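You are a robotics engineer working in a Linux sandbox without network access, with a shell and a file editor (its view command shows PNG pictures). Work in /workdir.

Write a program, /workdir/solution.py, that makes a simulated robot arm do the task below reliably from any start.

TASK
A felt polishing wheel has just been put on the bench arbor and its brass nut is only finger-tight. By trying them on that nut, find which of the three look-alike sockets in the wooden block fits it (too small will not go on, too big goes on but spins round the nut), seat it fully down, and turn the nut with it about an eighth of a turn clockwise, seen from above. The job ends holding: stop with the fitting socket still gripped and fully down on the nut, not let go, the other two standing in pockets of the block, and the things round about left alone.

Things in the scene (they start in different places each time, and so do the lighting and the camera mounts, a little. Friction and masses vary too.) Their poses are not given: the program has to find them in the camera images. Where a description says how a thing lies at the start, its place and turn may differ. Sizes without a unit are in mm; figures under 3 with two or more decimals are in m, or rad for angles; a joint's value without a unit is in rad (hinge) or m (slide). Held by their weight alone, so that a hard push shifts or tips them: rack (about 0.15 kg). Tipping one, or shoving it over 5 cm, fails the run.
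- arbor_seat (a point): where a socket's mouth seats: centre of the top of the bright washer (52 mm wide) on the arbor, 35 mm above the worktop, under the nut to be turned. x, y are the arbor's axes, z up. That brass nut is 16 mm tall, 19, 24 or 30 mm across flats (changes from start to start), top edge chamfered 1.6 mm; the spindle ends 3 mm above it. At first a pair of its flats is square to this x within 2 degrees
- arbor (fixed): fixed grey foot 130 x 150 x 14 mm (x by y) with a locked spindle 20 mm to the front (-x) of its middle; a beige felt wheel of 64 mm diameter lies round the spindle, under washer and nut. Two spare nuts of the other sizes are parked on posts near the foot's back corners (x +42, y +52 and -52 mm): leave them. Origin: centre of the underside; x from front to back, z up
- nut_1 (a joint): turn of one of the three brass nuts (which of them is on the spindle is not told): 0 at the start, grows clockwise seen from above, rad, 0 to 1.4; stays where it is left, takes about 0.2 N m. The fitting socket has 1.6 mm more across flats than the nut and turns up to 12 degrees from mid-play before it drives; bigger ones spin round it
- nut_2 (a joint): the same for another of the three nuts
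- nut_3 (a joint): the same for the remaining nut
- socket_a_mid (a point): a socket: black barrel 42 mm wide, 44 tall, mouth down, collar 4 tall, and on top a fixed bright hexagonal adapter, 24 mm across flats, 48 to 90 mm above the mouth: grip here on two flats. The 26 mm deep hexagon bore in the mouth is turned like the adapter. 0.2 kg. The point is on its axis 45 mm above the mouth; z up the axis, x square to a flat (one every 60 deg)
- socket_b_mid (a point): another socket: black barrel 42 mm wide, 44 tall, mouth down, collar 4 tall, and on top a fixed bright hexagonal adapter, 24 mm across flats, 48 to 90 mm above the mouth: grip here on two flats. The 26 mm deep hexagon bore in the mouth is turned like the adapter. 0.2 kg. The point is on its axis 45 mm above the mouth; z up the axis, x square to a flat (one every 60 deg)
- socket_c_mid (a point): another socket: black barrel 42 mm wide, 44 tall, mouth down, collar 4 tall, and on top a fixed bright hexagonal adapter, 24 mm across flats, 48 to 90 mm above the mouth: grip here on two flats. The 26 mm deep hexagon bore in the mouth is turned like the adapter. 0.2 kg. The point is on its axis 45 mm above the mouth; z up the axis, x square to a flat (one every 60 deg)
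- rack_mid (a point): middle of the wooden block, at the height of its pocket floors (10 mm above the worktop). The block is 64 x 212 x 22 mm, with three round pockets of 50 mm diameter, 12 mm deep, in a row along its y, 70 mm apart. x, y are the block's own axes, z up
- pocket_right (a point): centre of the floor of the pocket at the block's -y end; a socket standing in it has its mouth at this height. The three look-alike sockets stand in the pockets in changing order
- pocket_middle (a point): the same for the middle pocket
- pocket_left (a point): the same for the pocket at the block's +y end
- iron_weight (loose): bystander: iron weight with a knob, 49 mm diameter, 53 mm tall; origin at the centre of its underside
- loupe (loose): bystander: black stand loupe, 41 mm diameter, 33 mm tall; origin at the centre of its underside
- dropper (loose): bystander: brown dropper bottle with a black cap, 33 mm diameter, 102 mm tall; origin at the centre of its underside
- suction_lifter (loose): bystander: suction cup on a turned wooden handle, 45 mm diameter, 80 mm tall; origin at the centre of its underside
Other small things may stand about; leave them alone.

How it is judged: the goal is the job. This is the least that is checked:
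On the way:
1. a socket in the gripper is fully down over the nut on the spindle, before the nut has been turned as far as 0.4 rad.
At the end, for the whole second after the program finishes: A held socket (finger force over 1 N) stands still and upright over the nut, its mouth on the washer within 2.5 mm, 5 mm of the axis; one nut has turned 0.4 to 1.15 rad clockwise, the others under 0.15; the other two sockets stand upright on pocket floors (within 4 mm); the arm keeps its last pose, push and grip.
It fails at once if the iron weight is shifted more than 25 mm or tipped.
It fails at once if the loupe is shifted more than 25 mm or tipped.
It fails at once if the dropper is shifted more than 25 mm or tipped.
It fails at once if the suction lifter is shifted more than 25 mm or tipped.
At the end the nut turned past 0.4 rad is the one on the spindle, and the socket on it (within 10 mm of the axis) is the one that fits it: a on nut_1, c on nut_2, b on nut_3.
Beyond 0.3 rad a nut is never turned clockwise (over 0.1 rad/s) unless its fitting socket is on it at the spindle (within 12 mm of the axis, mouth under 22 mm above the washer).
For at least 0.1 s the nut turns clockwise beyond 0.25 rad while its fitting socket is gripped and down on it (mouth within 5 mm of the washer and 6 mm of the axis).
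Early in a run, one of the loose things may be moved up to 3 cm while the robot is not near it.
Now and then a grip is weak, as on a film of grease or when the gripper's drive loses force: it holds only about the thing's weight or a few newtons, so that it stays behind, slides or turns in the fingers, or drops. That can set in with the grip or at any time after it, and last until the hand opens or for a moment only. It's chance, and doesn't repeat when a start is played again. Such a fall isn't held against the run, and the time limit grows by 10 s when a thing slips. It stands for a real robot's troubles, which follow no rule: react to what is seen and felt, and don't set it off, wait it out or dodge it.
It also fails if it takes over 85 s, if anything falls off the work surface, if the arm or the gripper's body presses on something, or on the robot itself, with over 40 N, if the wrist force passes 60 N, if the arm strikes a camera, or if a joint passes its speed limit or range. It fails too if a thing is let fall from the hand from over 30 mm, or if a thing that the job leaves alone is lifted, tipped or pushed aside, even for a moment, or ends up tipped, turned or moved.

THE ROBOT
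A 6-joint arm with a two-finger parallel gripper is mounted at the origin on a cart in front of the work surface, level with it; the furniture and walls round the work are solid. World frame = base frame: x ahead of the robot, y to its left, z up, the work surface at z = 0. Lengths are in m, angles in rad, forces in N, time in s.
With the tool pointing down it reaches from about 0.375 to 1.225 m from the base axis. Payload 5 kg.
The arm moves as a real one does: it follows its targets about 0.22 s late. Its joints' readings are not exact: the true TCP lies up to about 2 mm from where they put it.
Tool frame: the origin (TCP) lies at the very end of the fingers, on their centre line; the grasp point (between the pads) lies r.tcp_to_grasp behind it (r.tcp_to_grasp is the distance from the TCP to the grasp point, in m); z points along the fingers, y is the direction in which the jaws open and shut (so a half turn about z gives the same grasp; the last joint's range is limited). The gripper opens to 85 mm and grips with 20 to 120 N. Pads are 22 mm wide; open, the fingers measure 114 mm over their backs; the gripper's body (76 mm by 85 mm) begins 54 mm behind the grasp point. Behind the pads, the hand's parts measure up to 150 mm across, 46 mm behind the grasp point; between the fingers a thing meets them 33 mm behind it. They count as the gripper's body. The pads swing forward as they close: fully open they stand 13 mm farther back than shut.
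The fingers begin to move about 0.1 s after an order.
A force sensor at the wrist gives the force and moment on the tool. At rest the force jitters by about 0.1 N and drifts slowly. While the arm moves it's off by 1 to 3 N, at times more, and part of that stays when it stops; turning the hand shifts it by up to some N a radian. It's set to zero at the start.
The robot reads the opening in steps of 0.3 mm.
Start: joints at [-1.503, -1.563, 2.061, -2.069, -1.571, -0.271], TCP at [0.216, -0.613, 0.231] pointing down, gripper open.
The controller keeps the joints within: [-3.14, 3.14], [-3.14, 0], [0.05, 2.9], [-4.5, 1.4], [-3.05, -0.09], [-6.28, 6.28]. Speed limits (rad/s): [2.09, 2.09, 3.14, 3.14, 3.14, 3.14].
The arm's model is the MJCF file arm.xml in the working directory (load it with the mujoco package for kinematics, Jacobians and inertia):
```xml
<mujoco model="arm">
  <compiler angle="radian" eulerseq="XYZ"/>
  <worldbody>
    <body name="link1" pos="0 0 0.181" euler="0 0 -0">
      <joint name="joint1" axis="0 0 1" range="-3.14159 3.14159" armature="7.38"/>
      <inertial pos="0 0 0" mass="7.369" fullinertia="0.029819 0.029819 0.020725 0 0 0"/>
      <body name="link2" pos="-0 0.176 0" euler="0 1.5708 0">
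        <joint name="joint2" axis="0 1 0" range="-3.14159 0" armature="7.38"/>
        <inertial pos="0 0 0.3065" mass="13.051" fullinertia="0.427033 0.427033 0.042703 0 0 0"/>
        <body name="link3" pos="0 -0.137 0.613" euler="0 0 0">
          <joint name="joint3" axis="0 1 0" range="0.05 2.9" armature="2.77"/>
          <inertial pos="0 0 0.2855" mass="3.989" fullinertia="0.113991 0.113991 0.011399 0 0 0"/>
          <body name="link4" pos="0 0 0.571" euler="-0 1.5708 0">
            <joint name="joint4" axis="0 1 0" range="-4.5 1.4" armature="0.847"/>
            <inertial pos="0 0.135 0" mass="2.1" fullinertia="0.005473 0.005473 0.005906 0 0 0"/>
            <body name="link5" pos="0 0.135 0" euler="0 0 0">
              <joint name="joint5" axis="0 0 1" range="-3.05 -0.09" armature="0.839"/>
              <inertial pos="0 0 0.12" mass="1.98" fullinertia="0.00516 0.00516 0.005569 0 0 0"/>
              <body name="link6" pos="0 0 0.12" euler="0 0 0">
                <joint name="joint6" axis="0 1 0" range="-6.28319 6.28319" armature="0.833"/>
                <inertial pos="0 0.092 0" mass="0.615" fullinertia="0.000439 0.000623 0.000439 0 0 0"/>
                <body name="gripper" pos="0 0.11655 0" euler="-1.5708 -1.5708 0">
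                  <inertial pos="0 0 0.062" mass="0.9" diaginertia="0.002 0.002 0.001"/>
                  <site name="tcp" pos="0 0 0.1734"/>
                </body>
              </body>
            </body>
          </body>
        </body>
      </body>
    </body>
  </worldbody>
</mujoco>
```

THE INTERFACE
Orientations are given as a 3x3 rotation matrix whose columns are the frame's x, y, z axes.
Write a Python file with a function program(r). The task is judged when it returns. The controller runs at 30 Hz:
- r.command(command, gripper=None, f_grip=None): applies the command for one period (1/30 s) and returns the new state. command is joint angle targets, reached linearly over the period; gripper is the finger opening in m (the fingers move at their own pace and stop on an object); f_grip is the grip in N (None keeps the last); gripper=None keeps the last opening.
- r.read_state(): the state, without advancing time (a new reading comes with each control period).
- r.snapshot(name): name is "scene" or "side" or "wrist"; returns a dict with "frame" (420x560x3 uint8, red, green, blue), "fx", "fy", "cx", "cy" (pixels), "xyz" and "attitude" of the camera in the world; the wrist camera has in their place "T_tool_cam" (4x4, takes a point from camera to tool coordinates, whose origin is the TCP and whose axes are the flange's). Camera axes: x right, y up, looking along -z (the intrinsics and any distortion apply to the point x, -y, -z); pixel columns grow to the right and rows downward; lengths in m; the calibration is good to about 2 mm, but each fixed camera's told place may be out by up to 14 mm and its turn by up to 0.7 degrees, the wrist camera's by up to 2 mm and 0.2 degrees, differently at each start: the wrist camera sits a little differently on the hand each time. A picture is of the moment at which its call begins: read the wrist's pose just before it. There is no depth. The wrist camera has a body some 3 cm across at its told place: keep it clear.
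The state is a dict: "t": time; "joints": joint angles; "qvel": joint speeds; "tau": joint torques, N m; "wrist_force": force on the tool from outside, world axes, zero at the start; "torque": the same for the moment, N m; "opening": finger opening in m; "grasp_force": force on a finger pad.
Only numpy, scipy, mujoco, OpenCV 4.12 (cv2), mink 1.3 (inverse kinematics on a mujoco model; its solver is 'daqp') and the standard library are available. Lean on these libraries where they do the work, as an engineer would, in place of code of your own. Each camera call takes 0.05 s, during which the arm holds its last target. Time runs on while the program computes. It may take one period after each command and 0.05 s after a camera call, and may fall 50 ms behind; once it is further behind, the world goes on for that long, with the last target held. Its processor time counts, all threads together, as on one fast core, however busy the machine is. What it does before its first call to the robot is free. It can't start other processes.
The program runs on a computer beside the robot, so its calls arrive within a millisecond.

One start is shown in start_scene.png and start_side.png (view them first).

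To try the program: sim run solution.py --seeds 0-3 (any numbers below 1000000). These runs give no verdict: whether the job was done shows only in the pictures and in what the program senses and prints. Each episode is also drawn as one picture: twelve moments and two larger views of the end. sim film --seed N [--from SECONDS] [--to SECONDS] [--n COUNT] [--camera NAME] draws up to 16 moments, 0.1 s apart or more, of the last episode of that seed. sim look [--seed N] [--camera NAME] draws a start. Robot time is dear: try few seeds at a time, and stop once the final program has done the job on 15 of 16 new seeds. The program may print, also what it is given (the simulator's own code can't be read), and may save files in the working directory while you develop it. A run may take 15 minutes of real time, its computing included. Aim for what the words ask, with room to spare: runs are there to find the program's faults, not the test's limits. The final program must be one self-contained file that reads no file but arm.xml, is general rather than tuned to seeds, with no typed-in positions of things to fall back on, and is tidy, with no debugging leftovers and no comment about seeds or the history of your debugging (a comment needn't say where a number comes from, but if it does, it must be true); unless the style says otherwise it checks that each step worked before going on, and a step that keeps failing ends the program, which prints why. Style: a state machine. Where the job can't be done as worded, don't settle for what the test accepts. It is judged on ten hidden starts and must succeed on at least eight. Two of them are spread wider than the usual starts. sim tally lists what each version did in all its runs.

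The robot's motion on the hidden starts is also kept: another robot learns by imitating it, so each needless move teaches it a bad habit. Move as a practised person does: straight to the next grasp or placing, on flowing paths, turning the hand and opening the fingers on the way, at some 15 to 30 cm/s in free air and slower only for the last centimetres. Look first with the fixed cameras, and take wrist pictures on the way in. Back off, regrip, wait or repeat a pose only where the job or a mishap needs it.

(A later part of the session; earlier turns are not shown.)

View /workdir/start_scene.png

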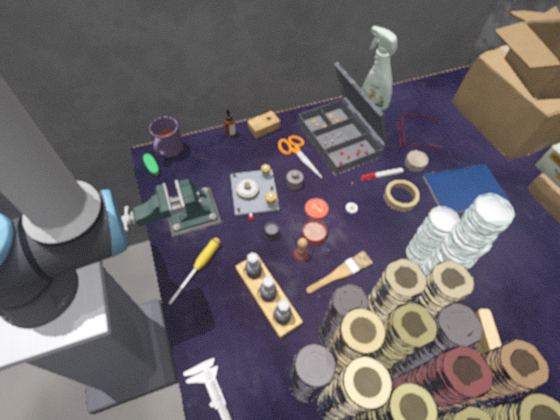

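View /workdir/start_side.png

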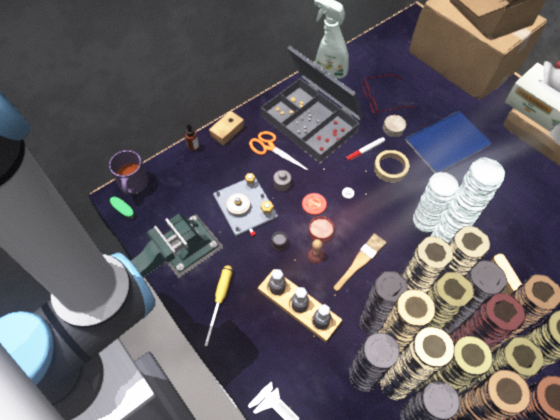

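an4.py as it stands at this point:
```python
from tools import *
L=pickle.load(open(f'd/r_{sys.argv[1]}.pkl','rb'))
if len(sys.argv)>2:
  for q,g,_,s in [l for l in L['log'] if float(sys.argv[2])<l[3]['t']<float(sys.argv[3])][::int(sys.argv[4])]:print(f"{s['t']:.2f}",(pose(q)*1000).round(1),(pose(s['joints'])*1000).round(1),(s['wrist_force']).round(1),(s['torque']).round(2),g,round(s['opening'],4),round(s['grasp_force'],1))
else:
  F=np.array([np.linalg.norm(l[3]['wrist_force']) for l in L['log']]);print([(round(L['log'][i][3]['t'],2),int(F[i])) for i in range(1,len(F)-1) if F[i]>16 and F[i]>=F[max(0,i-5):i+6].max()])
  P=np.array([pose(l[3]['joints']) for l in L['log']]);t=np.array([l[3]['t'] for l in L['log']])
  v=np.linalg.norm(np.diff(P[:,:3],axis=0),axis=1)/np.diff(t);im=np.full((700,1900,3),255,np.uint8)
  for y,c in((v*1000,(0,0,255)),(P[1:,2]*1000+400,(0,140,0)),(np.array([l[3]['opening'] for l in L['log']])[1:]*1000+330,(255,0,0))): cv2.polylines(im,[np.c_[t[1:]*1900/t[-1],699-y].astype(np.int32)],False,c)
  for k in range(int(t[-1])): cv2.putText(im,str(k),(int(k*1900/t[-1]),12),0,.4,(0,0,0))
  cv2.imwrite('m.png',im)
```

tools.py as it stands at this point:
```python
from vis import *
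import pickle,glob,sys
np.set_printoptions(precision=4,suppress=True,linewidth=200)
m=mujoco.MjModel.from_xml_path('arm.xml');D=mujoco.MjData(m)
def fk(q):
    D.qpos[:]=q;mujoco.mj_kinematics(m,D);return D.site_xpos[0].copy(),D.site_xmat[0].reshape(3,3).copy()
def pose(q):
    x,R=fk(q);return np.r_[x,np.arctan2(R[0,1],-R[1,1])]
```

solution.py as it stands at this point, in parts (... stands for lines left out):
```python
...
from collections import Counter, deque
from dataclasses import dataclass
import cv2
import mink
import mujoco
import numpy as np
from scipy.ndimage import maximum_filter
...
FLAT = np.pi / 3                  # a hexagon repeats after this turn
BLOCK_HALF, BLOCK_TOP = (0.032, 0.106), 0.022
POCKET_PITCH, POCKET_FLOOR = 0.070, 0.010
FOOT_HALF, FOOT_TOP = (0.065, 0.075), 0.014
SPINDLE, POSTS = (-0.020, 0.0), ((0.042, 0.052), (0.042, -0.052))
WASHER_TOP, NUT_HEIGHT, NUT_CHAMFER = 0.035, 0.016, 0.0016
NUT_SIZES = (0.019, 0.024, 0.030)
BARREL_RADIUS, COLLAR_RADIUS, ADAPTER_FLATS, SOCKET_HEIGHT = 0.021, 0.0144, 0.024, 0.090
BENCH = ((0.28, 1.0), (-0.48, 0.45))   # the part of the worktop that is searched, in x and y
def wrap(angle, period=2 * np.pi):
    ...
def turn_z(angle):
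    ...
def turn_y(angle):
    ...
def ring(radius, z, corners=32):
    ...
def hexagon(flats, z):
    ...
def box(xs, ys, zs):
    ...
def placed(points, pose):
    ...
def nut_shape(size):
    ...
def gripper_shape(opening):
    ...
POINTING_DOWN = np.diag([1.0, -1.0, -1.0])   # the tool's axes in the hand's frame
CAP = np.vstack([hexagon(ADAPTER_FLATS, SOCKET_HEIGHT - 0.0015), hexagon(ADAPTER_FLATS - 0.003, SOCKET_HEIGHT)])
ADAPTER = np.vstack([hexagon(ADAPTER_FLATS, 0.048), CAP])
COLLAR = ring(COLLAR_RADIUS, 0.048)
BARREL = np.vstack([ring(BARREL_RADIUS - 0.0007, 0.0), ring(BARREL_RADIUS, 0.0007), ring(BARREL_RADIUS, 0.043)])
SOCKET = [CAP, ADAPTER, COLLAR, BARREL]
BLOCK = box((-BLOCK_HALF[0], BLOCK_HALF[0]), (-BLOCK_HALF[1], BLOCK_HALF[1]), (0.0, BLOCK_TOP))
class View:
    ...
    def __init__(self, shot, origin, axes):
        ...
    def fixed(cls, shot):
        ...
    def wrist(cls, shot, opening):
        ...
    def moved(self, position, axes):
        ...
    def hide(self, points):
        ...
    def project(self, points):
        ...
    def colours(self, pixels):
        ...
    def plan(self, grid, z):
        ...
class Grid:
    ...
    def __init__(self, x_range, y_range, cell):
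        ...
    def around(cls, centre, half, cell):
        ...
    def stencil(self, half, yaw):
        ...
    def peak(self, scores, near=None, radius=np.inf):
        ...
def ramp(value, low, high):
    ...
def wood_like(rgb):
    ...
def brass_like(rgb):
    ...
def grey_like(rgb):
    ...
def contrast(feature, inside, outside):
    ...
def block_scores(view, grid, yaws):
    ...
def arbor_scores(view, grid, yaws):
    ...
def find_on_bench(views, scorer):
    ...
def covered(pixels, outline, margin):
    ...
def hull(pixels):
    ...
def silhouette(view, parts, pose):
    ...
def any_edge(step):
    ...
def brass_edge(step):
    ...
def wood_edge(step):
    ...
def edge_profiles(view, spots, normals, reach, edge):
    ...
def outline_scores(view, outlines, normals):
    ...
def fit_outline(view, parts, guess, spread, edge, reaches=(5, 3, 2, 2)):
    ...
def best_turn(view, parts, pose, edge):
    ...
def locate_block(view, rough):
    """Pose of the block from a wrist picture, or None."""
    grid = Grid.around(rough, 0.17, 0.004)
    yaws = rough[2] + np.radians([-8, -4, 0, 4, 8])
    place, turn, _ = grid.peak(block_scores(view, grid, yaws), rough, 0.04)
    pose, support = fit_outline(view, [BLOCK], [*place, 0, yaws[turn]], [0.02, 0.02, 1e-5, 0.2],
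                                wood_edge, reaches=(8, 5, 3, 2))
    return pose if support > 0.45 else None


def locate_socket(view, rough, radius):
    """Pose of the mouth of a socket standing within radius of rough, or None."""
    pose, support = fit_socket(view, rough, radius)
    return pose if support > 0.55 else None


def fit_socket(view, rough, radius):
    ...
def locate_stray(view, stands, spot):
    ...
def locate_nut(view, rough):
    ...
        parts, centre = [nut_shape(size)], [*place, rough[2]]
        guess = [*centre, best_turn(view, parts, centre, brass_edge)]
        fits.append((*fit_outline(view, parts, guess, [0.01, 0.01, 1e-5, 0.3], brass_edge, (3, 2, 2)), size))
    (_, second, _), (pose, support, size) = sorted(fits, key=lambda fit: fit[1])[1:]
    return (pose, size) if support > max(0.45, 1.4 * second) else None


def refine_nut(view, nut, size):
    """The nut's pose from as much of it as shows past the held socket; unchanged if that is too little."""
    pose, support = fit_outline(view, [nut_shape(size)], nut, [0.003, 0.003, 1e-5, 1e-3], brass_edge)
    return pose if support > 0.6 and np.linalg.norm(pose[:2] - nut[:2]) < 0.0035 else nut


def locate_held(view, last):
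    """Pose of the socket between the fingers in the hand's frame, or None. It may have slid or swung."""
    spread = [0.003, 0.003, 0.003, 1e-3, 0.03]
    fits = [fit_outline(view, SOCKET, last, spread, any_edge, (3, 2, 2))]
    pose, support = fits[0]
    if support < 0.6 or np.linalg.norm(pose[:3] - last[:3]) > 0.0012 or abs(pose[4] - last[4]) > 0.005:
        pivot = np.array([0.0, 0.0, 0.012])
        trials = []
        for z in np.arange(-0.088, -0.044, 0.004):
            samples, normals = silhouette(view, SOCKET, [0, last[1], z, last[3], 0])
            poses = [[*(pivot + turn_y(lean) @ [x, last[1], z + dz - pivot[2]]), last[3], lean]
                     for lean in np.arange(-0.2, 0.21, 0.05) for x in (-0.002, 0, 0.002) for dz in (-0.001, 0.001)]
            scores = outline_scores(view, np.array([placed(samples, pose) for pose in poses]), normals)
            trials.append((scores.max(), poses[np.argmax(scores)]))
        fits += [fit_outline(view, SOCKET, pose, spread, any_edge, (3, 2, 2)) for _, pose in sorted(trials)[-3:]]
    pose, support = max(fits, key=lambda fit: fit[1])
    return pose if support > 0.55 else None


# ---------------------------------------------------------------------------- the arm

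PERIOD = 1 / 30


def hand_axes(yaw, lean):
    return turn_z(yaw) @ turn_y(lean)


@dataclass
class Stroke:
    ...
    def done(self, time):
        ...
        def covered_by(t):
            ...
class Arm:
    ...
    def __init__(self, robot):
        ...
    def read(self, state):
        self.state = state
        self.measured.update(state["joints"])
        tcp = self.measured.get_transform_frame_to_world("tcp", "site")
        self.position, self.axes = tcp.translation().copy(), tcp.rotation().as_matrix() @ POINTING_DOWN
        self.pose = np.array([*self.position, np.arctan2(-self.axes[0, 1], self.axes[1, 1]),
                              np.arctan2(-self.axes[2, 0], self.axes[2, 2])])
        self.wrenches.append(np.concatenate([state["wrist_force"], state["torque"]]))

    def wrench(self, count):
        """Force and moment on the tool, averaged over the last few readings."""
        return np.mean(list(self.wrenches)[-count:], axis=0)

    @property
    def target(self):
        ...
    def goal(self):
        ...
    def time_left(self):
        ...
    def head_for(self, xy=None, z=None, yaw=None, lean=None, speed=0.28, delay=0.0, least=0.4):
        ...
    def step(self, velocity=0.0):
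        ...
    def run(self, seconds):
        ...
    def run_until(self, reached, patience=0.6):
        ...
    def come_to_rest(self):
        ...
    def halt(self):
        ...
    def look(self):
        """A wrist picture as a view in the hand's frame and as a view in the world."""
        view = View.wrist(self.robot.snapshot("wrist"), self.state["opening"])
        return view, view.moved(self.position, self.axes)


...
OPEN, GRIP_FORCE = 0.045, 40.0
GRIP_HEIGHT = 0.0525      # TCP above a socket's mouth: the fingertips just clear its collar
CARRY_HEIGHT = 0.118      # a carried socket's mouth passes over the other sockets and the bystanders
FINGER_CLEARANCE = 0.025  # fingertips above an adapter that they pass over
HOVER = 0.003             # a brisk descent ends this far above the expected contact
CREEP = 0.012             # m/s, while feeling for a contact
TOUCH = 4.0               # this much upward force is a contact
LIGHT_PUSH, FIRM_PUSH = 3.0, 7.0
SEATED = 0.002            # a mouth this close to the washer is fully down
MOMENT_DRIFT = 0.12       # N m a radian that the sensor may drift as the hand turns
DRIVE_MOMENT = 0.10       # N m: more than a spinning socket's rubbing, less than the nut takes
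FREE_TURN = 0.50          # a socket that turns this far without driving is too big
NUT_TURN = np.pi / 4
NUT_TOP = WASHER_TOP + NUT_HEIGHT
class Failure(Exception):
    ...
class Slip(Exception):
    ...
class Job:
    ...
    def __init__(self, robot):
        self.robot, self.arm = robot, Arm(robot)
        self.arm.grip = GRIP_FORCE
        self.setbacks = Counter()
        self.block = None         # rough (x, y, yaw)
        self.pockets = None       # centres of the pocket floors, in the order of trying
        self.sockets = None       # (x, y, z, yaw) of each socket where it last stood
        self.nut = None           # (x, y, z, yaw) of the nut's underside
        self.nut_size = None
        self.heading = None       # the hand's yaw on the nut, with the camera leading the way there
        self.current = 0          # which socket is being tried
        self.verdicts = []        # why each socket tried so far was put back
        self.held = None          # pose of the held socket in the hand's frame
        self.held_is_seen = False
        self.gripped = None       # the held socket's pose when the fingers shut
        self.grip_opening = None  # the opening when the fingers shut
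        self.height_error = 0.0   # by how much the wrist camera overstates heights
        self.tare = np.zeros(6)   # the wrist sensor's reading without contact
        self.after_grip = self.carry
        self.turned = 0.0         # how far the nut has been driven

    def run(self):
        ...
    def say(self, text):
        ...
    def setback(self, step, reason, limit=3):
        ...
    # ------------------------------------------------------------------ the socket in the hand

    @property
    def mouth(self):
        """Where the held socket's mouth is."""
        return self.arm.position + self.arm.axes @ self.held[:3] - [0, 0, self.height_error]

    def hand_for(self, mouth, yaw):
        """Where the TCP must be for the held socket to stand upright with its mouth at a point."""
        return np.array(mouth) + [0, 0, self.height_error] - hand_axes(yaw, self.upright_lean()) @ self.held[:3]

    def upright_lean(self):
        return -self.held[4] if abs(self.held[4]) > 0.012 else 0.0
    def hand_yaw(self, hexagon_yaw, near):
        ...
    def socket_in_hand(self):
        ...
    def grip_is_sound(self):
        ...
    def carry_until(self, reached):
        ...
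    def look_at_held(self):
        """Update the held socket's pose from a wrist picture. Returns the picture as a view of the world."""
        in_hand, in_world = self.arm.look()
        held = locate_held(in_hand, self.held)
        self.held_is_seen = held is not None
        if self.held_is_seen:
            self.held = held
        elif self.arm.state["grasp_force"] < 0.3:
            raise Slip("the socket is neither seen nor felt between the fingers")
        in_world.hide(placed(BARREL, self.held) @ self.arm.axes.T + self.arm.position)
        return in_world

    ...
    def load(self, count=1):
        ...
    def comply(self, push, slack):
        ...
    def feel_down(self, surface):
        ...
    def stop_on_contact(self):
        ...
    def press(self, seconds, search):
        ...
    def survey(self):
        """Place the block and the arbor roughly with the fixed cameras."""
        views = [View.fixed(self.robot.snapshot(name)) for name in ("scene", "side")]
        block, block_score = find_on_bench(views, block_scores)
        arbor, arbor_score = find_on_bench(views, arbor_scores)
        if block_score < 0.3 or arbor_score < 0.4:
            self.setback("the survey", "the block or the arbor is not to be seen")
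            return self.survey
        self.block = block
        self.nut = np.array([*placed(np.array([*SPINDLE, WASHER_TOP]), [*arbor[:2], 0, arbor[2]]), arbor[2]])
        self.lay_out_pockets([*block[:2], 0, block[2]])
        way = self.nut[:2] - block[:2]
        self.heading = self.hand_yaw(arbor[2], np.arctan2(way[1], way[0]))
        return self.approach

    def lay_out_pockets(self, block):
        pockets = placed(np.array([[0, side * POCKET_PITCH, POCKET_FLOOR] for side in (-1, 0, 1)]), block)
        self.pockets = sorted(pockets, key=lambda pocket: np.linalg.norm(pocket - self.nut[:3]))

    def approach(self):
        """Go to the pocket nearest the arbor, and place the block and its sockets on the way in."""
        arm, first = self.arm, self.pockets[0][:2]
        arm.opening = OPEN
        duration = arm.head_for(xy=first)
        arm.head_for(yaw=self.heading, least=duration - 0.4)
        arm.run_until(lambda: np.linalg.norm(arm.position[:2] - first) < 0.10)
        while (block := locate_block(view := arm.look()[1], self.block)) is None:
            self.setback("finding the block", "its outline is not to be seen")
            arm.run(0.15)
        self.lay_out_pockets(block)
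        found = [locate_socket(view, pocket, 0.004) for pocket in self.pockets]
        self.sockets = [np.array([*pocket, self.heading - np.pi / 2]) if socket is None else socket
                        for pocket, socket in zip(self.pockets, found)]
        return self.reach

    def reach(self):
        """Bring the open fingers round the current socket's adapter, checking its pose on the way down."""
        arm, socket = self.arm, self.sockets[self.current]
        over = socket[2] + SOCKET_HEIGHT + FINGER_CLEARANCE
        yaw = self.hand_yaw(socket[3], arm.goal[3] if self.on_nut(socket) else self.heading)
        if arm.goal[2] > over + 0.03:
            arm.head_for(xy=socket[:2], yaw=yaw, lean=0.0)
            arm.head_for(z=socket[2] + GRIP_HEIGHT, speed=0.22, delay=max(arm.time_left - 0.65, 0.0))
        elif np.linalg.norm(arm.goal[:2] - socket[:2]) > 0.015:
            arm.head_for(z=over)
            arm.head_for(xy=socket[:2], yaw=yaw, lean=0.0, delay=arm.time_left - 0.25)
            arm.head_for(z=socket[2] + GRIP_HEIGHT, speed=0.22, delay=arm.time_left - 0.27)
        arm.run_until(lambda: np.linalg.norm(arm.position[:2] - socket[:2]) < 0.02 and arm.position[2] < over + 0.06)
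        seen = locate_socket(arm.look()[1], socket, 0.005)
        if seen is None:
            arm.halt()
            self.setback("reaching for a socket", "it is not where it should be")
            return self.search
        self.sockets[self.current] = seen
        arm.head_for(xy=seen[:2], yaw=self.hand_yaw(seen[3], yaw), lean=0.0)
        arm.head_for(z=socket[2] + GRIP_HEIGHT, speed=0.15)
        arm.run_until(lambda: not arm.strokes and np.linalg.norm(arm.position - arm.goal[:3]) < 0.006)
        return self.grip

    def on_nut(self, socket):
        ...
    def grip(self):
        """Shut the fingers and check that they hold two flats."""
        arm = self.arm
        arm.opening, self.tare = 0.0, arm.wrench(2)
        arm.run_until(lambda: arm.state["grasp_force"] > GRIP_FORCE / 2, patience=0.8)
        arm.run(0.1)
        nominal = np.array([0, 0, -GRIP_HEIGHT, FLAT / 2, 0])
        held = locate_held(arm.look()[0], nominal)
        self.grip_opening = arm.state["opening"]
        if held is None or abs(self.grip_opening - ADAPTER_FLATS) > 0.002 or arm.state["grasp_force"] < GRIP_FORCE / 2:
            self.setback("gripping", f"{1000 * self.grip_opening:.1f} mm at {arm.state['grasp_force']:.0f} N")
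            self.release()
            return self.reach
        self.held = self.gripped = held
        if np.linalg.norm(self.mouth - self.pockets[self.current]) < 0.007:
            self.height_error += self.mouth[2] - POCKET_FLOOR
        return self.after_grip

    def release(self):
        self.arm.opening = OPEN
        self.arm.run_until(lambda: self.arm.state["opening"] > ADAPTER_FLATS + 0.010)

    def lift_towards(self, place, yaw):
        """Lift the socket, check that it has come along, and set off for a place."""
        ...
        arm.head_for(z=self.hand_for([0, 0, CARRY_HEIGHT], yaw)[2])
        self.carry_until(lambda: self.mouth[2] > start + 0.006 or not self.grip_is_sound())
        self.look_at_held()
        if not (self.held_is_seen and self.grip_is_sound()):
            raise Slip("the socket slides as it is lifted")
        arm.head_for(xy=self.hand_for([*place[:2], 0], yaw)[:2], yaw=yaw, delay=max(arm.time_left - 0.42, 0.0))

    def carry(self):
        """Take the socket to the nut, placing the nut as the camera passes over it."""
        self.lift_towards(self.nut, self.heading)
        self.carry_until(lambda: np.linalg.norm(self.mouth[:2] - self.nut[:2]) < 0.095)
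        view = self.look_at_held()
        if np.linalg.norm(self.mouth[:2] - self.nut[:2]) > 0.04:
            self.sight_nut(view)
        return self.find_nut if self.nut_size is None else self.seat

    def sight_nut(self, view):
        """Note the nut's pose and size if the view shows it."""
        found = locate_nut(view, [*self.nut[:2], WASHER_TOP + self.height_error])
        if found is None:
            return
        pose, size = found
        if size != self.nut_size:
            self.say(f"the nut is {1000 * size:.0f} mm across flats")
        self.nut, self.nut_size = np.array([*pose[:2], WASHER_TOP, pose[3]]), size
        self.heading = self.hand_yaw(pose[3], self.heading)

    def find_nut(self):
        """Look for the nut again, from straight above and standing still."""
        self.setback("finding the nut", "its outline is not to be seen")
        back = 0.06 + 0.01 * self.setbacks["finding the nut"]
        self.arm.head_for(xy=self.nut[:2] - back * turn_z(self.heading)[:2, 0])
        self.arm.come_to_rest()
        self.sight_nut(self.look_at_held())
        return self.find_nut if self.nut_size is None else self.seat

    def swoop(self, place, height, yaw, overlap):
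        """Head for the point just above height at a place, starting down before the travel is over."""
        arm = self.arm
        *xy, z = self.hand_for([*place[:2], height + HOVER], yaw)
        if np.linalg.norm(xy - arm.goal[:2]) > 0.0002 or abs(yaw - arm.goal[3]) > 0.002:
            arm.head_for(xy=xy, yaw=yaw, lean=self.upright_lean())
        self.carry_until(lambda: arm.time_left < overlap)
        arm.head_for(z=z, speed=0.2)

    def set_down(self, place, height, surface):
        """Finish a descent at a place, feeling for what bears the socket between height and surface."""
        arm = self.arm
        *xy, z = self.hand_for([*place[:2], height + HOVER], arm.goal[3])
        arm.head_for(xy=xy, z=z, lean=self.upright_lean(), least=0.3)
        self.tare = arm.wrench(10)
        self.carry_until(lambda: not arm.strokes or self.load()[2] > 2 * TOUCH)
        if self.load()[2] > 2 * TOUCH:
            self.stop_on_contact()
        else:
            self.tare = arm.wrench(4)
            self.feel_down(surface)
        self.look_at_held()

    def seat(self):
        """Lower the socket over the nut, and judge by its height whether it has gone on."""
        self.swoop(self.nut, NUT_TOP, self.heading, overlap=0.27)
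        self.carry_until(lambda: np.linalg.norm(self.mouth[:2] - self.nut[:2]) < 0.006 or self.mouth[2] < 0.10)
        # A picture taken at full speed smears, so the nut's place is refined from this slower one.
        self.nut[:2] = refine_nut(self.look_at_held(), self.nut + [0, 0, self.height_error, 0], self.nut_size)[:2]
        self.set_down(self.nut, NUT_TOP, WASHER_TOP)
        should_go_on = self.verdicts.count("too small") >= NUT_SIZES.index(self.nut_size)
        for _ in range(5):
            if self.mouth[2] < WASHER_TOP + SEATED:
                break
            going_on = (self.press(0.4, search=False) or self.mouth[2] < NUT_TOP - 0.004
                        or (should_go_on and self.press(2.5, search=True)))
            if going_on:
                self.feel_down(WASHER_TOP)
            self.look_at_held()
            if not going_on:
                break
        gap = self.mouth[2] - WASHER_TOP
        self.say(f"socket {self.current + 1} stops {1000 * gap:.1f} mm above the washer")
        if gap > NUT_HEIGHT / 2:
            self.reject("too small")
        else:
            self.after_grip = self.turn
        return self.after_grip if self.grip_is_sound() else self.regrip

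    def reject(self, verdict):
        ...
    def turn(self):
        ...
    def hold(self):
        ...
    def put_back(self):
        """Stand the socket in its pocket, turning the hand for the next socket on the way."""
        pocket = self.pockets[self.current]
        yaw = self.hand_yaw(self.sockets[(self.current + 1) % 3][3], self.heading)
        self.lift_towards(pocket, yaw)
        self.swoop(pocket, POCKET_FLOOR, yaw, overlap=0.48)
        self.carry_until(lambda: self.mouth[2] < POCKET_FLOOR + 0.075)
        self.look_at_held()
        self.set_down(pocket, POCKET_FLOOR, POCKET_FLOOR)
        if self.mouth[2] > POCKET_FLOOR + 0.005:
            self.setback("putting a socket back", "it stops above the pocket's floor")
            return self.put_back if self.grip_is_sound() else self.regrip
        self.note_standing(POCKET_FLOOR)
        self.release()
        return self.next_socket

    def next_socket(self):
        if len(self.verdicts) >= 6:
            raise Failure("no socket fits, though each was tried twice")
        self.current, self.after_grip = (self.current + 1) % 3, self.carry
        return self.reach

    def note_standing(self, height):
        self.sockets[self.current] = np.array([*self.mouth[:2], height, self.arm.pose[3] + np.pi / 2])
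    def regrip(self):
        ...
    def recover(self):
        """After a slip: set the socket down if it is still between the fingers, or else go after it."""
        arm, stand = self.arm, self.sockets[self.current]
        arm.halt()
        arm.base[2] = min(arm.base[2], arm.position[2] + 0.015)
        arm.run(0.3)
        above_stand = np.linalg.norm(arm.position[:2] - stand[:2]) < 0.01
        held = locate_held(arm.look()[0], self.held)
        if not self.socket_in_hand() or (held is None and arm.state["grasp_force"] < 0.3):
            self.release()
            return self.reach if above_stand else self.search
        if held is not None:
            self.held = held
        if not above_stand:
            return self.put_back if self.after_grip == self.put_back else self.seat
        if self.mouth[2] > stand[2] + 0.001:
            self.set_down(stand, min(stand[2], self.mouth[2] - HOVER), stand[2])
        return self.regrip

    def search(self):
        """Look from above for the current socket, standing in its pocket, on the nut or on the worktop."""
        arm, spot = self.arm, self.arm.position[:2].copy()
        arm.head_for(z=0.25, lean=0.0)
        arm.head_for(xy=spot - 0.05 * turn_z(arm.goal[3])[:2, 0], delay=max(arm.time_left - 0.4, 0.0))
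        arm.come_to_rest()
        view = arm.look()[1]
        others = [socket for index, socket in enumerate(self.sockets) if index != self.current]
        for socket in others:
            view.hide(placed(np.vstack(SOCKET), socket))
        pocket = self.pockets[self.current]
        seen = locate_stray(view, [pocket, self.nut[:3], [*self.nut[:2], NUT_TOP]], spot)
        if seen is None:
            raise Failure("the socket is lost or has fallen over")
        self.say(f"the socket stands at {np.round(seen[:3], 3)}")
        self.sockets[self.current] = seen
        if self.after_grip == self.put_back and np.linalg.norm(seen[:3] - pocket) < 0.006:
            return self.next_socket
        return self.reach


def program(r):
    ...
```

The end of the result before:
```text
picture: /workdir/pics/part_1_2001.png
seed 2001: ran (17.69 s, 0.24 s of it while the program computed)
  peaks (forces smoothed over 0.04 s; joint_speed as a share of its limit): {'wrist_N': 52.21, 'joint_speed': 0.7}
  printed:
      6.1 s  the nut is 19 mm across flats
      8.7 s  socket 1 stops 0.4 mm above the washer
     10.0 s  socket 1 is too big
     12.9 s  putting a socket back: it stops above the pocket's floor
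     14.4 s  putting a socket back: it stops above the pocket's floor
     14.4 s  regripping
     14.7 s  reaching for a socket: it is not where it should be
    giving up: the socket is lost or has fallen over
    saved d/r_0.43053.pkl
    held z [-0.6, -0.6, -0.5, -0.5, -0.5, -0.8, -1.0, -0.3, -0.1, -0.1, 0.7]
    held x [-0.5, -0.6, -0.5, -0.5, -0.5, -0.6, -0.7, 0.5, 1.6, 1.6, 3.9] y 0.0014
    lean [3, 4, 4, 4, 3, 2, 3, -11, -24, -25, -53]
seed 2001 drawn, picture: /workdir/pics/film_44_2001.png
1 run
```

```bash
cd /workdir; python an4.py 0.43053 3.6 4.2 8; python an4.py 0.43053 11.8 14.6 2;  cat > an10.py <<'E'
from solution import *
from tools import fk,pickle
L=pickle.load(open('d/r_0.43053.pkl','rb'));vs=[View.fixed(p[2]) for p in L['pics'][:2]]
rk,sc=find_on_bench(vs,block_scores);print(rk,sc)
n,s,sh=L['pics'][2];x,R=fk(s['joints']);v=View.wrist(sh,s['opening']).moved(x,R@POINTING_DOWN);b=locate_block(v,rk);print(b)
im=v.frame[...,::-1].copy()
for q in v.project(placed(silhouette(v,[BLOCK],b)[0],b)): cv2.circle(im,tuple(q.round().astype(int).tolist()),1,(0,0,255),-1)
for k in(1,0,-1):c=placed(np.array([0,k*.07,.01]),b);print(c,fit_socket(v,c,.004))
cv2.imwrite('m.png',np.hstack([im]+[L['pics'][i][2]['frame'][...,::-1] for i in(3,10,11)]))
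E
python an10.py
```

View /workdir/m.png

```text
3.61 [ 491.1 -184.    62.5 1966.4] [ 491.1 -183.5   68.4 1997.3] [ 5.9 -8.1 -0.3] [ 0.04  0.03 -0.21] 0.045 0.045 0.0
3.88 [ 491.1 -184.    62.5 1966.4] [ 491.2 -184.    63.2 1969.8] [ 2.5 -7.3 10. ] [ 0.31  0.91 -0.21] 0.0 0.0234 40.0
4.19 [ 491.1 -184.    69.  1966.4] [ 491.5 -184.2   63.3 1966.7] [ 6.  -6.4  3.1] [ 0.36 -0.06 -0.19] 0.0 0.0234 39.4
11.81 [ 499.8 -111.2  171.  1737.7] [ 507.8  -52.8  170.8 1648.7] [ 3.4 -8.1 -1.7] [ 0.05  0.01 -0.17] 0.0 0.0234 39.2
11.88 [ 497.7 -129.4  170.7 1765.3] [ 505.7  -71.2  170.8 1676.8] [ 3.5 -7.5 -1.9] [ 0.06  0.03 -0.17] 0.0 0.0234 39.3
11.94 [ 495.9 -145.8  169.1 1790. ] [ 503.5  -89.7  170.8 1704.8] [ 5.5 -6.8 -3.7] [ 0.03  0.02 -0.17] 0.0 0.0234 39.3
12.01 [ 494.4 -158.7  165.1 1809.6] [ 501.5 -107.7  170.5 1732.1] [ 4.1 -8.6 -3.2] [-0.02  0.02 -0.19] 0.0 0.0234 39.3
12.07 [ 493.4 -167.4  158.  1822.9] [ 499.5 -124.5  169.2 1757.5] [ 5.4 -7.4 -1.9] [-0.08  0.03 -0.18] 0.0 0.0234 39.3
12.14 [ 492.8 -172.1  148.1 1830. ] [ 497.7 -139.2  166.6 1779.6] [ 4.1 -9.5 -2.3] [-0.12  0.05 -0.19] 0.0 0.0234 39.3
12.21 [ 492.6 -173.7  135.9 1832.4] [ 496.2 -151.1  161.8 1797.3] [ 5. -8. -2.] [-0.16  0.03 -0.18] 0.0 0.0234 39.3
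12.28 [ 492.6 -173.8  122.7 1832.6] [ 495.1 -159.8  154.7 1810.4] [ 4.6 -8.6 -1.6] [-0.14  0.06 -0.19] 0.0 0.0234 39.3
12.34 [ 492.6 -173.8  109.3 1832.6] [ 494.3 -165.6  145.3 1819.1] [ 4.2 -7.9 -1.6] [-0.08  0.04 -0.19] 0.0 0.0234 39.3
12.41 [ 492.6 -173.8   96.4 1832.6] [ 493.8 -169.2  134.5 1824.5] [ 6.1 -7.7 -1.9] [-0.05  0.03 -0.19] 0.0 0.0234 39.3
12.53 [ 492.6 -173.8   84.9 1832.6] [ 493.2 -172.2  114.8 1829.4] [ 5.3 -7.3 -2.5] [ 0.02  0.04 -0.17] 0.0 0.0234 39.3
12.59 [ 492.6 -173.8   76.1 1832.6] [ 493.  -173.   105.2 1830.8] [ 4.1 -6.6 -3.1] [ 0.01  0.02 -0.21] 0.0 0.0234 39.3
12.66 [ 492.7 -173.8   70.4 1832.6] [ 492.9 -173.4   95.8 1831.6] [ 5.1 -7.1 -1.9] [ 0.04  0.02 -0.2 ] 0.0 0.0234 39.3
12.72 [ 492.7 -173.8   67.4 1832.6] [ 492.8 -173.6   87.1 1832. ] [ 5.5 -7.5 -3. ] [ 0.05  0.03 -0.2 ] 0.0 0.0234 39.3
12.79 [ 492.7 -173.8   66.5 1832.6] [ 492.7 -173.7   80.  1832.2] [ 5.3 -7.6 -3.1] [ 0.05  0.02 -0.2 ] 0.0 0.0234 39.3
12.86 [ 492.7 -173.8   66.5 1832.6] [ 492.6 -173.7   74.7 1832.4] [ -0.2 -12.5  35.4] [-1.06  1.31 -0.17] 0.0 0.0234 44.8
12.97 [ 492.7 -173.8   75.  1832.6] [ 494.4 -175.5   73.5 1832.3] [ 1.4 -8.9 36.1] [ 0.41  1.19 -0.16] 0.0 0.0234 44.7
13.04 [ 492.7 -173.8   76.8 1832.6] [ 494.3 -175.1   74.  1832.4] [  9.1 -10.3  13.9] [-0.54 -1.26 -0.3 ] 0.0 0.0234 41.9
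13.11 [ 492.7 -173.8   83.  1832.6] [ 493.6 -174.5   74.5 1832.5] [ 6.4 -9.   0.9] [-0.12 -0.25 -0.21] 0.0 0.0234 40.2
13.18 [ 492.7 -173.8   94.7 1832.6] [ 492.6 -173.8   75.9 1832.5] [ 4.8 -7.8 -3.4] [ 0.09  0.07 -0.19] 0.0 0.0234 39.7
13.24 [ 492.7 -173.8  111.1 1832.6] [ 492.4 -173.6   80.2 1832.5] [ 4.6 -7.4 -3.8] [ 0.05  0.03 -0.19] 0.0 0.0234 39.7
13.41 [ 492.7 -173.8  129.4 1832.6] [ 492.8 -173.9   99.5 1832.6] [ 4.4 -8.6 -2.3] [ 0.03 -0.01 -0.2 ] 0.0 0.0234 39.8
13.47 [ 492.7 -174.   145.1 1832.6] [ 492.7 -173.7  107.5 1832.6] [ 4.8 -8.5 -3.6] [ 0.05  0.03 -0.19] 0.0 0.0234 39.8
13.54 [ 492.8 -174.2  154.2 1832.6] [ 492.7 -173.9  118.  1832.6] [ 5.4 -7.9 -2.5] [ 0.06  0.02 -0.2 ] 0.0 0.0234 39.8
13.61 [ 492.9 -174.5  154.9 1832.6] [ 493.  -174.2  129.6 1832.6] [ 4.9 -8.  -1.7] [ 0.05  0.02 -0.19] 0.0 0.0234 39.8
13.68 [ 493.  -174.7  147.7 1832.6] [ 493.2 -174.4  139.1 1832.6] [ 5.2 -7.1 -1.3] [ 0.09  0.03 -0.19] 0.0 0.0234 39.8
13.74 [ 493.  -174.7  135.8 1832.6] [ 493.3 -174.6  144.3 1832.7] [ 4.7 -7.7  0.2] [ 0.1   0.04 -0.2 ] 0.0 0.0234 39.8
13.81 [ 493.  -174.7  122.6 1832.6] [ 493.4 -174.7  144.1 1832.7] [ 5.1 -7.3  0. ] [ 0.11  0.04 -0.19] 0.0 0.0234 39.8
13.88 [ 493.  -174.7  109.2 1832.6] [ 493.4 -174.8  139.2 1832.7] [ 5.5 -7.8 -0.2] [ 0.11  0.04 -0.21] 0.0 0.0234 39.8
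13.94 [ 493.  -174.7   96.2 1832.6] [ 493.3 -174.8  130.9 1832.7] [ 4.4 -8.6 -0.6] [ 0.11  0.04 -0.19] 0.0 0.0234 39.8
14.01 [ 493.  -174.7   84.7 1832.6] [ 493.4 -174.9  120.5 1832.7] [ 5.3 -7.2 -1.7] [ 0.11  0.04 -0.19] 0.0 0.0234 39.8
14.07 [ 493.  -174.7   75.7 1832.6] [ 493.4 -175.   109.3 1832.6] [ 4.4 -7.1 -1.6] [ 0.12  0.03 -0.2 ] 0.0 0.0234 39.8
14.14 [ 493.  -174.7   69.8 1832.6] [ 493.3 -174.9   98.2 1832.6] [ 4.4 -7.2 -2.8] [ 0.11  0.03 -0.2 ] 0.0 0.0234 39.8
14.21 [ 493.  -174.7   66.7 1832.6] [ 493.2 -174.9   88.4 1832.6] [ 4.7 -8.5 -3.3] [ 0.13  0.04 -0.2 ] 0.0 0.0234 39.8
14.28 [ 493.  -174.7   65.7 1832.6] [ 493.1 -174.8   80.5 1832.6] [ 5.9 -8.1 -3. ] [ 0.12  0.03 -0.2 ] 0.0 0.0234 39.8
14.34 [ 493.  -174.7   65.6 1832.6] [ 493.  -174.7   74.7 1832.6] [ 2.6 -7.   9.3] [-0.09  0.44 -0.21] 0.0 0.0234 41.7
14.41 [ 493.  -174.7   73.6 1832.6] [ 494.4 -176.3   72.7 1832.4] [ -6.3 -13.6  55.9] [-1.33  3.66 -0.13] 0.0 0.0234 47.7
14.53 [ 493.  -174.7   73.6 1832.6] [ 495.  -176.8   72.7 1832.3] [  1.3 -12.6  31.4] [-1.2   1.17 -0.18] 0.045 0.0234 44.9
14.59 [ 493.  -174.7   73.6 1832.6] [ 494.3 -175.9   72.8 1832.4] [ 4.7 -6.8 -0.4] [ 0.16  0.11 -0.2 ] 0.045 0.0269 0.0
[ 0.505  -0.237   0.1309] 0.6942289
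[ 0.5058 -0.2433  0.      0.2072]
[ 0.4914 -0.1748  0.01  ] (array([ 0.4907, -0.1785,  0.01  ,  0.715 ]), np.float64(0.632258064516129))
[ 0.5058 -0.2433  0.01  ] (array([ 0.503 , -0.2489,  0.01  ,  0.7487]), np.float64(0.5125))
[ 0.5202 -0.3118  0.01  ] (array([ 0.5195, -0.3165,  0.01  ,  0.5316]), np.float64(0.5502958579881657))
```

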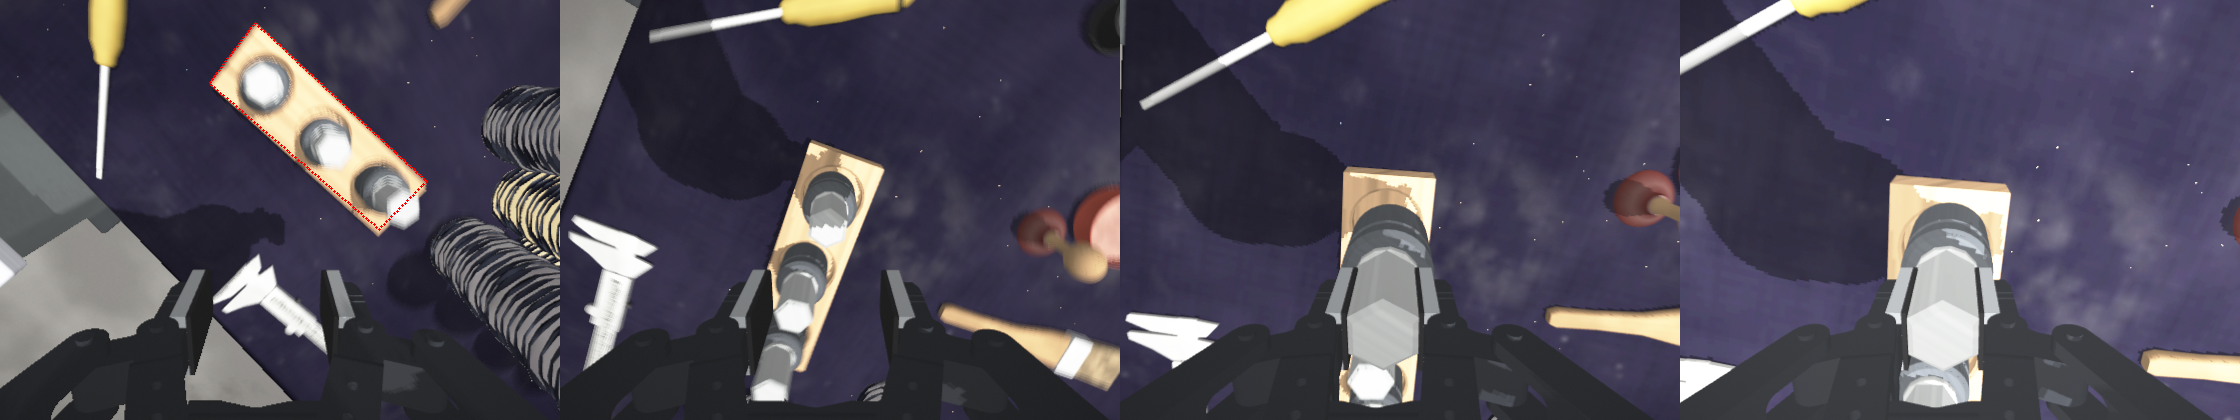

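```bash
cd /workdir; cp solution.py v1.py; python - <<'E'
s=open('solution.py').read()
def rep(a,b,new):
    global s
    i=s.index(a);j=s.index(b,i);s=s[:i]+new+s[j:]
def sub(a,b):
    global s
    assert a in s,a
    s=s.replace(a,b)
rep("def refine_nut","def locate_held","")
rep("    pose, support = fit_outline(view, [BLOCK]","def locate_socket",'''    return fit_block(view, [*place, 0, yaws[turn]])


def fit_block(view, guess):
    """Pose of the block from a guess that is good to a few mm, or None."""
    pose, support = fit_outline(view, [BLOCK], guess, [0.01, 0.01, 1e-5, 0.1], wood_edge, (10, 6, 3, 2))
    return pose if support > 0.4 else None


''')
sub("PERIOD = 1 / 30\n","PERIOD = 1 / 30\nSMEAR = 0.008   # s: a picture taken on the move shows the scene as it was about this much earlier\n")
rep("        self.measured.update(state","        self.pose = np",'''        self.position, self.axes = self.hand_frame(state["joints"])
''')
sub("    def wrench(self, count):",'''    def hand_frame(self, joints):
        self.measured.update(joints)
        tcp = self.measured.get_transform_frame_to_world("tcp", "site")
        return tcp.translation().copy(), tcp.rotation().as_matrix() @ POINTING_DOWN

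    def frame_before(self, seconds):
        return self.hand_frame(self.state["joints"] - seconds * self.state["qvel"])

    @property
    def sideways_speed(self):
        return np.linalg.norm((self.position - self.frame_before(PERIOD)[0])[:2]) / PERIOD

    def wrench(self, count):''')
sub("view.moved(self.position, self.axes)","view.moved(*self.frame_before(SMEAR))")
sub('''        self.block = None         # rough (x, y, yaw)
''','''        self.block = None         # (x, y, z, yaw) of the block's underside
''')
sub('''        self.block = block
        self.nut''','''        self.nut''')
sub("self.lay_out_pockets([*block[:2], 0, block[2]])","self.note_block(np.array([*block[:2], 0, block[2]]))")
sub('''    def lay_out_pockets(self, block):
''','''    def note_block(self, block):
        self.block = block
''')
sub("self.lay_out_pockets(block)","self.note_block(block)")
sub("yaws = rough[2] + np.radians","yaws = rough[3] + np.radians")
sub("first) < 0.10)","first) < 0.085)")
sub("locate_socket(view, pocket, 0.004)","locate_socket(view, pocket, 0.007)")
sub("locate_socket(arm.look()[1], socket, 0.005)","locate_socket(arm.look()[1], socket, 0.008)")
sub('''        held = locate_held(arm.look()[0], nominal)
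''','''        in_hand, in_world = arm.look()
        held = locate_held(in_hand, nominal)
''')
rep("        if np.linalg.norm(self.mouth - self.pockets","    def release",'''        if self.pocket_known <= self.current:
            self.pocket_known += 1
            self.height_error += self.mouth[2] - POCKET_FLOOR
            self.settle_pockets(in_world)
        return self.after_grip

    def settle_pockets(self, view):
        """Place the block from a still picture taken while the held socket stands in its pocket."""
        guess = self.block + [*(self.mouth - self.pockets[self.current])[:2], 0, 0]
        self.note_block(guess)
        self.refit_block(view)
        if np.linalg.norm((self.mouth - self.pockets[self.current])[:2]) > 0.005:
            self.note_block(guess)
        for socket, pocket in list(zip(self.sockets, self.pockets))[self.current + 1:]:
            socket[:2] = pocket[:2]

    def refit_block(self, view):
        view.hide(self.barrel)
        for index, socket in enumerate(self.sockets):
            if index != self.current:
                view.hide(placed(np.vstack(SOCKET), socket))
        block = fit_block(view, [*self.block[:2], self.height_error, self.block[3]])
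        if block is not None:
            self.note_block(np.array([*block[:2], 0, block[3]]))

''')
s=s.replace('''        if self.pocket_known <= self.current:
            self.pocket_known += 1
''','''        if self.current not in self.taken:
            self.taken.add(self.current)
''')
sub("        self.verdicts = [] ","        self.taken = set()        # the sockets that have been gripped so far\n        self.verdicts = [] ")
sub("        in_world.hide(placed(BARREL, self.held) @ self.arm.axes.T + self.arm.position)\n","")
sub("    def hand_for(self",'''    @property
    def barrel(self):
        """Points round the held socket's barrel."""
        return self.arm.position + placed(BARREL, self.held) @ self.arm.axes.T

    def hand_for(self''')
rep("    def carry(self)","    def swoop",'''    def carry(self):
        """Take the socket towards the nut, by way of a place to see it from if it has yet to be seen."""
        if self.nut_is_placed:
            self.lift_towards(self.nut, self.heading)
            return self.seat
        self.lift_towards(self.nut[:2] - SIGHTING_GAP * turn_z(self.heading)[:2, 0], self.heading)
        self.carry_until(lambda: self.arm.time_left < 0.2)
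        self.arm.head_for(z=self.hand_for([0, 0, SIGHTING_HEIGHT], self.heading)[2], least=0.6)
        return self.sight_nut

    def sight_nut(self):
        """Place the nut from a picture taken as the hand sinks with the camera over it, where it smears least."""
        arm = self.arm
        self.carry_until(lambda: np.linalg.norm(arm.position[:2] - arm.goal[:2]) < 0.01 and arm.sideways_speed < 0.04)
        view = self.look_at_held()
        view.hide(self.barrel)
        found = locate_nut(view, [*self.nut[:2], WASHER_TOP + self.height_error])
        if found is None:
            self.setback("finding the nut", "its outline is not to be seen")
            arm.head_for(xy=arm.goal[:2] - 0.012 * turn_z(self.heading)[:2, 0],
                         z=self.hand_for([0, 0, CARRY_HEIGHT], self.heading)[2])
            arm.come_to_rest()
            return self.sight_nut
        pose, self.nut_size = found
        self.say(f"the nut is {1000 * self.nut_size:.0f} mm across flats")
        self.nut, self.nut_is_placed = np.array([*pose[:2], WASHER_TOP, pose[3]]), True
        self.heading = self.hand_yaw(pose[3], self.heading)
        return self.seat

''')
sub("        self.nut_size = None\n","        self.nut_size = None\n        self.nut_is_placed = False\n")
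rep("        self.swoop(self.nut, NUT_TOP","        self.set_down(self.nut",'''        self.swoop(self.nut, NUT_TOP, self.heading)
''')
rep("    def swoop","    def set_down",'''    def swoop(self, place, height, yaw):
        """Head for a place, sinking towards height before the travel is over, and check how the socket hangs."""
        arm = self.arm
        *xy, z = self.hand_for([*place[:2], height + HOVER], yaw)
        if np.linalg.norm(xy - arm.goal[:2]) > 0.002 or abs(yaw - arm.goal[3]) > 0.002:
            arm.head_for(xy=xy, yaw=yaw, lean=self.upright_lean())
        self.carry_until(lambda: arm.time_left < 0.48)
        arm.head_for(z=z, speed=0.2, least=arm.time_left + 0.2)
        halfway = (self.mouth[2] + height) / 2
        self.carry_until(lambda: self.mouth[2] < halfway + 0.012)
        self.look_at_held()

''')
rep("        self.swoop(pocket","        self.note_standing(POCKET_FLOOR)",'''        self.swoop(pocket, POCKET_FLOOR, yaw)
        self.set_down(pocket, POCKET_FLOOR, POCKET_FLOOR)
        if self.mouth[2] > POCKET_FLOOR + 0.005:
            self.setback("putting a socket back", "it stops above the pocket's floor")
            self.refit_block(self.look_at_held())
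            self.gripped = self.held
            return self.put_back
''')
sub('''        self.current, self.after_grip = (self.current + 1) % 3, self.carry
''','''        if len(self.verdicts) >= 3:
            self.nut_is_placed = False
        self.current, self.after_grip = (self.current + 1) % 3, self.carry
''')
sub("    def next_socket(self):\n",'    def next_socket(self):\n        """Go on to the next socket. If all three have failed, try them again with fresh looks at the nut."""\n')
sub("HOVER = ","SIGHTING_GAP = 0.050      # the held socket stays this far short of the nut while the camera places it\nSIGHTING_HEIGHT = 0.092   # and sinks to this height\nHOVER = ")
sub("            return self.put_back if self.after_grip == self.put_back else self.seat\n","            self.gripped = self.held\n            return self.after_grip\n")
sub('''        others = [socket for index, socket in enumerate(self.sockets) if index != self.current]
        for socket in others:
            view.hide(placed(np.vstack(SOCKET), socket))
''','''        self.hide_other_sockets(view)
''')
sub('''        for index, socket in enumerate(self.sockets):
            if index != self.current:
                view.hide(placed(np.vstack(SOCKET), socket))
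        block = fit''','''        self.hide_other_sockets(view)
        block = fit''')
sub("    def release(self):",'''    def hide_other_sockets(self, view):
        for index, socket in enumerate(self.sockets):
            if index != self.current:
                view.hide(placed(np.vstack(SOCKET), socket))

    def release(self):''')
open('solution.py','w').write(s)
E
python -m pyflakes solution.py; cat >> rec.py <<'E'
_fb=fit_block
def fit_block(v,g):
    o=_fb(v,g);print('   block',(np.array(g)*1000).round(1),None if o is None else (o*1000).round(1),fit_outline(v,[BLOCK],g if o is None else o,[.01,.01,1e-5,.1],wood_edge,(2,))[1].round(2));return o
_fd=Job.feel_down
def fd(s,z):
    _fd(s,z);print('   contact',(s.mouth*1000).round(1),'side load before',(np.mean(list(s.arm.wrenches)[-8:-3],0)-s.tare).round(2))
Job.feel_down=fd
E
cat solution.py rec.py > dev.py; sim run dev.py --seeds 2001,11,8,111 | grep -v 'drawn\|lean'
```

```text
seed 2001: ran (24.32 s, 0.12 s of it while the program computed)
  peaks (forces smoothed over 0.04 s; joint_speed as a share of its limit): {'wrist_N': 20.12, 'joint_speed': 0.42}
  printed:
       block [ 503.  -255.     0.   200.7] [ 504.9 -246.3    0.   195.7] 0.57
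       block [ 5.035e+02 -2.539e+02  2.000e-01  1.957e+02] [ 5.046e+02 -2.509e+02  2.000e-01  1.839e+02] 0.9
      6.5 s  the nut is 19 mm across flats
       contact [538.6 233.   35.2] side load before [-0.25 -0.78 -0.13 -0.06 -0.03  0.01]
      9.1 s  socket 1 stops 0.2 mm above the washer
     10.3 s  socket 1 is too big
       contact [ 492.  -182.2    9.8] side load before [-0.14  0.26  0.29  0.    0.   -0.  ]
       block [ 5.025e+02 -2.542e+02  2.000e-01  1.839e+02] [ 5.050e+02 -2.509e+02  2.000e-01  1.777e+02] 0.87
       contact [538.3 233.   34.9] side load before [ 0.25 -0.24  0.2  -0.03  0.   -0.01]
     20.4 s  socket 2 stops 0.2 mm above the washer
     22.4 s  socket 2 drives the nut at 0.29 N m after 0.23 rad of play
     23.0 s  done: nut turned about 0.78 rad, mouth 0.2 mm above the washer, 1.7 mm off the axis, grip 41 N
    saved d/r_0.43053.pkl
    held z [-0.4, -0.5, -0.5, -0.4, -0.3, -0.7, -0.5, -0.3, -0.3, -0.2, -0.1, 0.1, 0.1]
    held x [-0.6, -0.8, -0.7, -0.7, -0.6, -0.8, -0.9, -0.6, 0.1, -0.0, -0.0, 0.1, -0.5] y 0.0015
seed 11: ran (12.76 s, 0.09 s of it while the program computed)
  peaks (forces smoothed over 0.04 s; joint_speed as a share of its limit): {'wrist_N': 16.32, 'joint_speed': 0.33}
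  printed:
       block [ 504.  -260.     0.  -130.9] [ 505.6 -254.5    0.  -129.8] 0.72
       block [ 504.5 -259.7   -0.7 -129.8] [ 503.2 -257.7   -0.7 -142.2] 0.86
      6.3 s  the nut is 19 mm across flats
       contact [539.8 194.9  35.1] side load before [-0.98 -0.15 -0.01 -0.08  0.03 -0.  ]
      8.8 s  socket 1 stops 0.1 mm above the washer
     10.8 s  socket 1 drives the nut at 0.22 N m after 0.24 rad of play
     11.4 s  done: nut turned about 0.78 rad, mouth -0.4 mm above the washer, 2.0 mm off the axis, grip 42 N
    saved d/r_0.40282.pkl
    held z [-1.3, -1.5, -1.1, -1.2, -1.1, -1.7]
    held x [-1.4, -1.4, -1.3, -1.3, -1.5, -1.7] y -0.0005
seed 8: ran (12.86 s, 0.09 s of it while the program computed)
  peaks (forces smoothed over 0.04 s; joint_speed as a share of its limit): {'wrist_N': 13.09, 'joint_speed': 0.48}
  printed:
       block [ 521.  -246.     0.   200.7] [ 520.2 -242.5    0.   206.4] 0.69
       block [ 5.199e+02 -2.431e+02  3.000e-01  2.064e+02] [ 5.196e+02 -2.429e+02  3.000e-01  2.015e+02] 0.76
      6.4 s  the nut is 30 mm across flats
       contact [574.5 254.   35. ] side load before [ 0.47 -0.07  0.82 -0.08 -0.02 -0.01]
      9.1 s  socket 1 stops 0.2 mm above the washer
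     10.9 s  socket 1 drives the nut at 0.13 N m after 0.14 rad of play
     11.5 s  done: nut turned about 0.78 rad, mouth 0.5 mm above the washer, 0.5 mm off the axis, grip 40 N
    saved d/r_0.40671.pkl
    held z [-0.3, -0.3, -0.5, -0.5, -0.3, -0.2]
    held x [-0.1, -0.2, -0.2, -0.1, -0.2, -0.2] y 0.0006
seed 111: ran (20.69 s, 0.17 s of it while the program computed)
  peaks (forces smoothed over 0.04 s; joint_speed as a share of its limit): {'wrist_N': 20.43, 'joint_speed': 0.48}
  printed:
       block [ 545.  -246.     0.   200.7] [ 544.5 -241.3    0.   174.1] 0.93
       block [ 5.455e+02 -2.384e+02  3.000e-01  1.741e+02] [ 5.461e+02 -2.395e+02  3.000e-01  1.875e+02] 0.83
      6.0 s  the nut is 30 mm across flats
       contact [582.   90.3  49.4] side load before [-0.12 -1.16  1.04 -0.08 -0.14  0.  ]
      7.8 s  socket 1 stops 14.8 mm above the washer
      7.8 s  socket 1 is too small
       contact [ 533.4 -171.     9.5] side load before [ 0.11  0.14 -0.28 -0.01 -0.   -0.01]
       block [ 5.475e+02 -2.413e+02  1.000e-01  1.875e+02] [ 5.451e+02 -2.398e+02  1.000e-01  1.834e+02] 0.91
       contact [581.7  90.4  35.2] side load before [-0.49 -0.35 -0.05 -0.02  0.01  0.  ]
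     16.9 s  socket 2 stops -0.2 mm above the washer
     18.7 s  socket 2 drives the nut at 0.21 N m after 0.12 rad of play
     19.3 s  done: nut turned about 0.78 rad, mouth 0.4 mm above the washer, 0.3 mm off the axis, grip 41 N
    saved d/r_0.41347.pkl
    held z [-0.2, -0.3, -0.3, -0.4, -0.5, -0.6, -0.5, -0.6, -0.4, -0.3, -0.4, -0.1, -0.4, 0.0]
    held x [0.1, -0.1, 0.1, -0.0, -0.0, -0.1, -0.1, -0.2, 0.1, -0.9, -0.9, -1.0, -1.0, -0.9] y -0.0003
4 run
```

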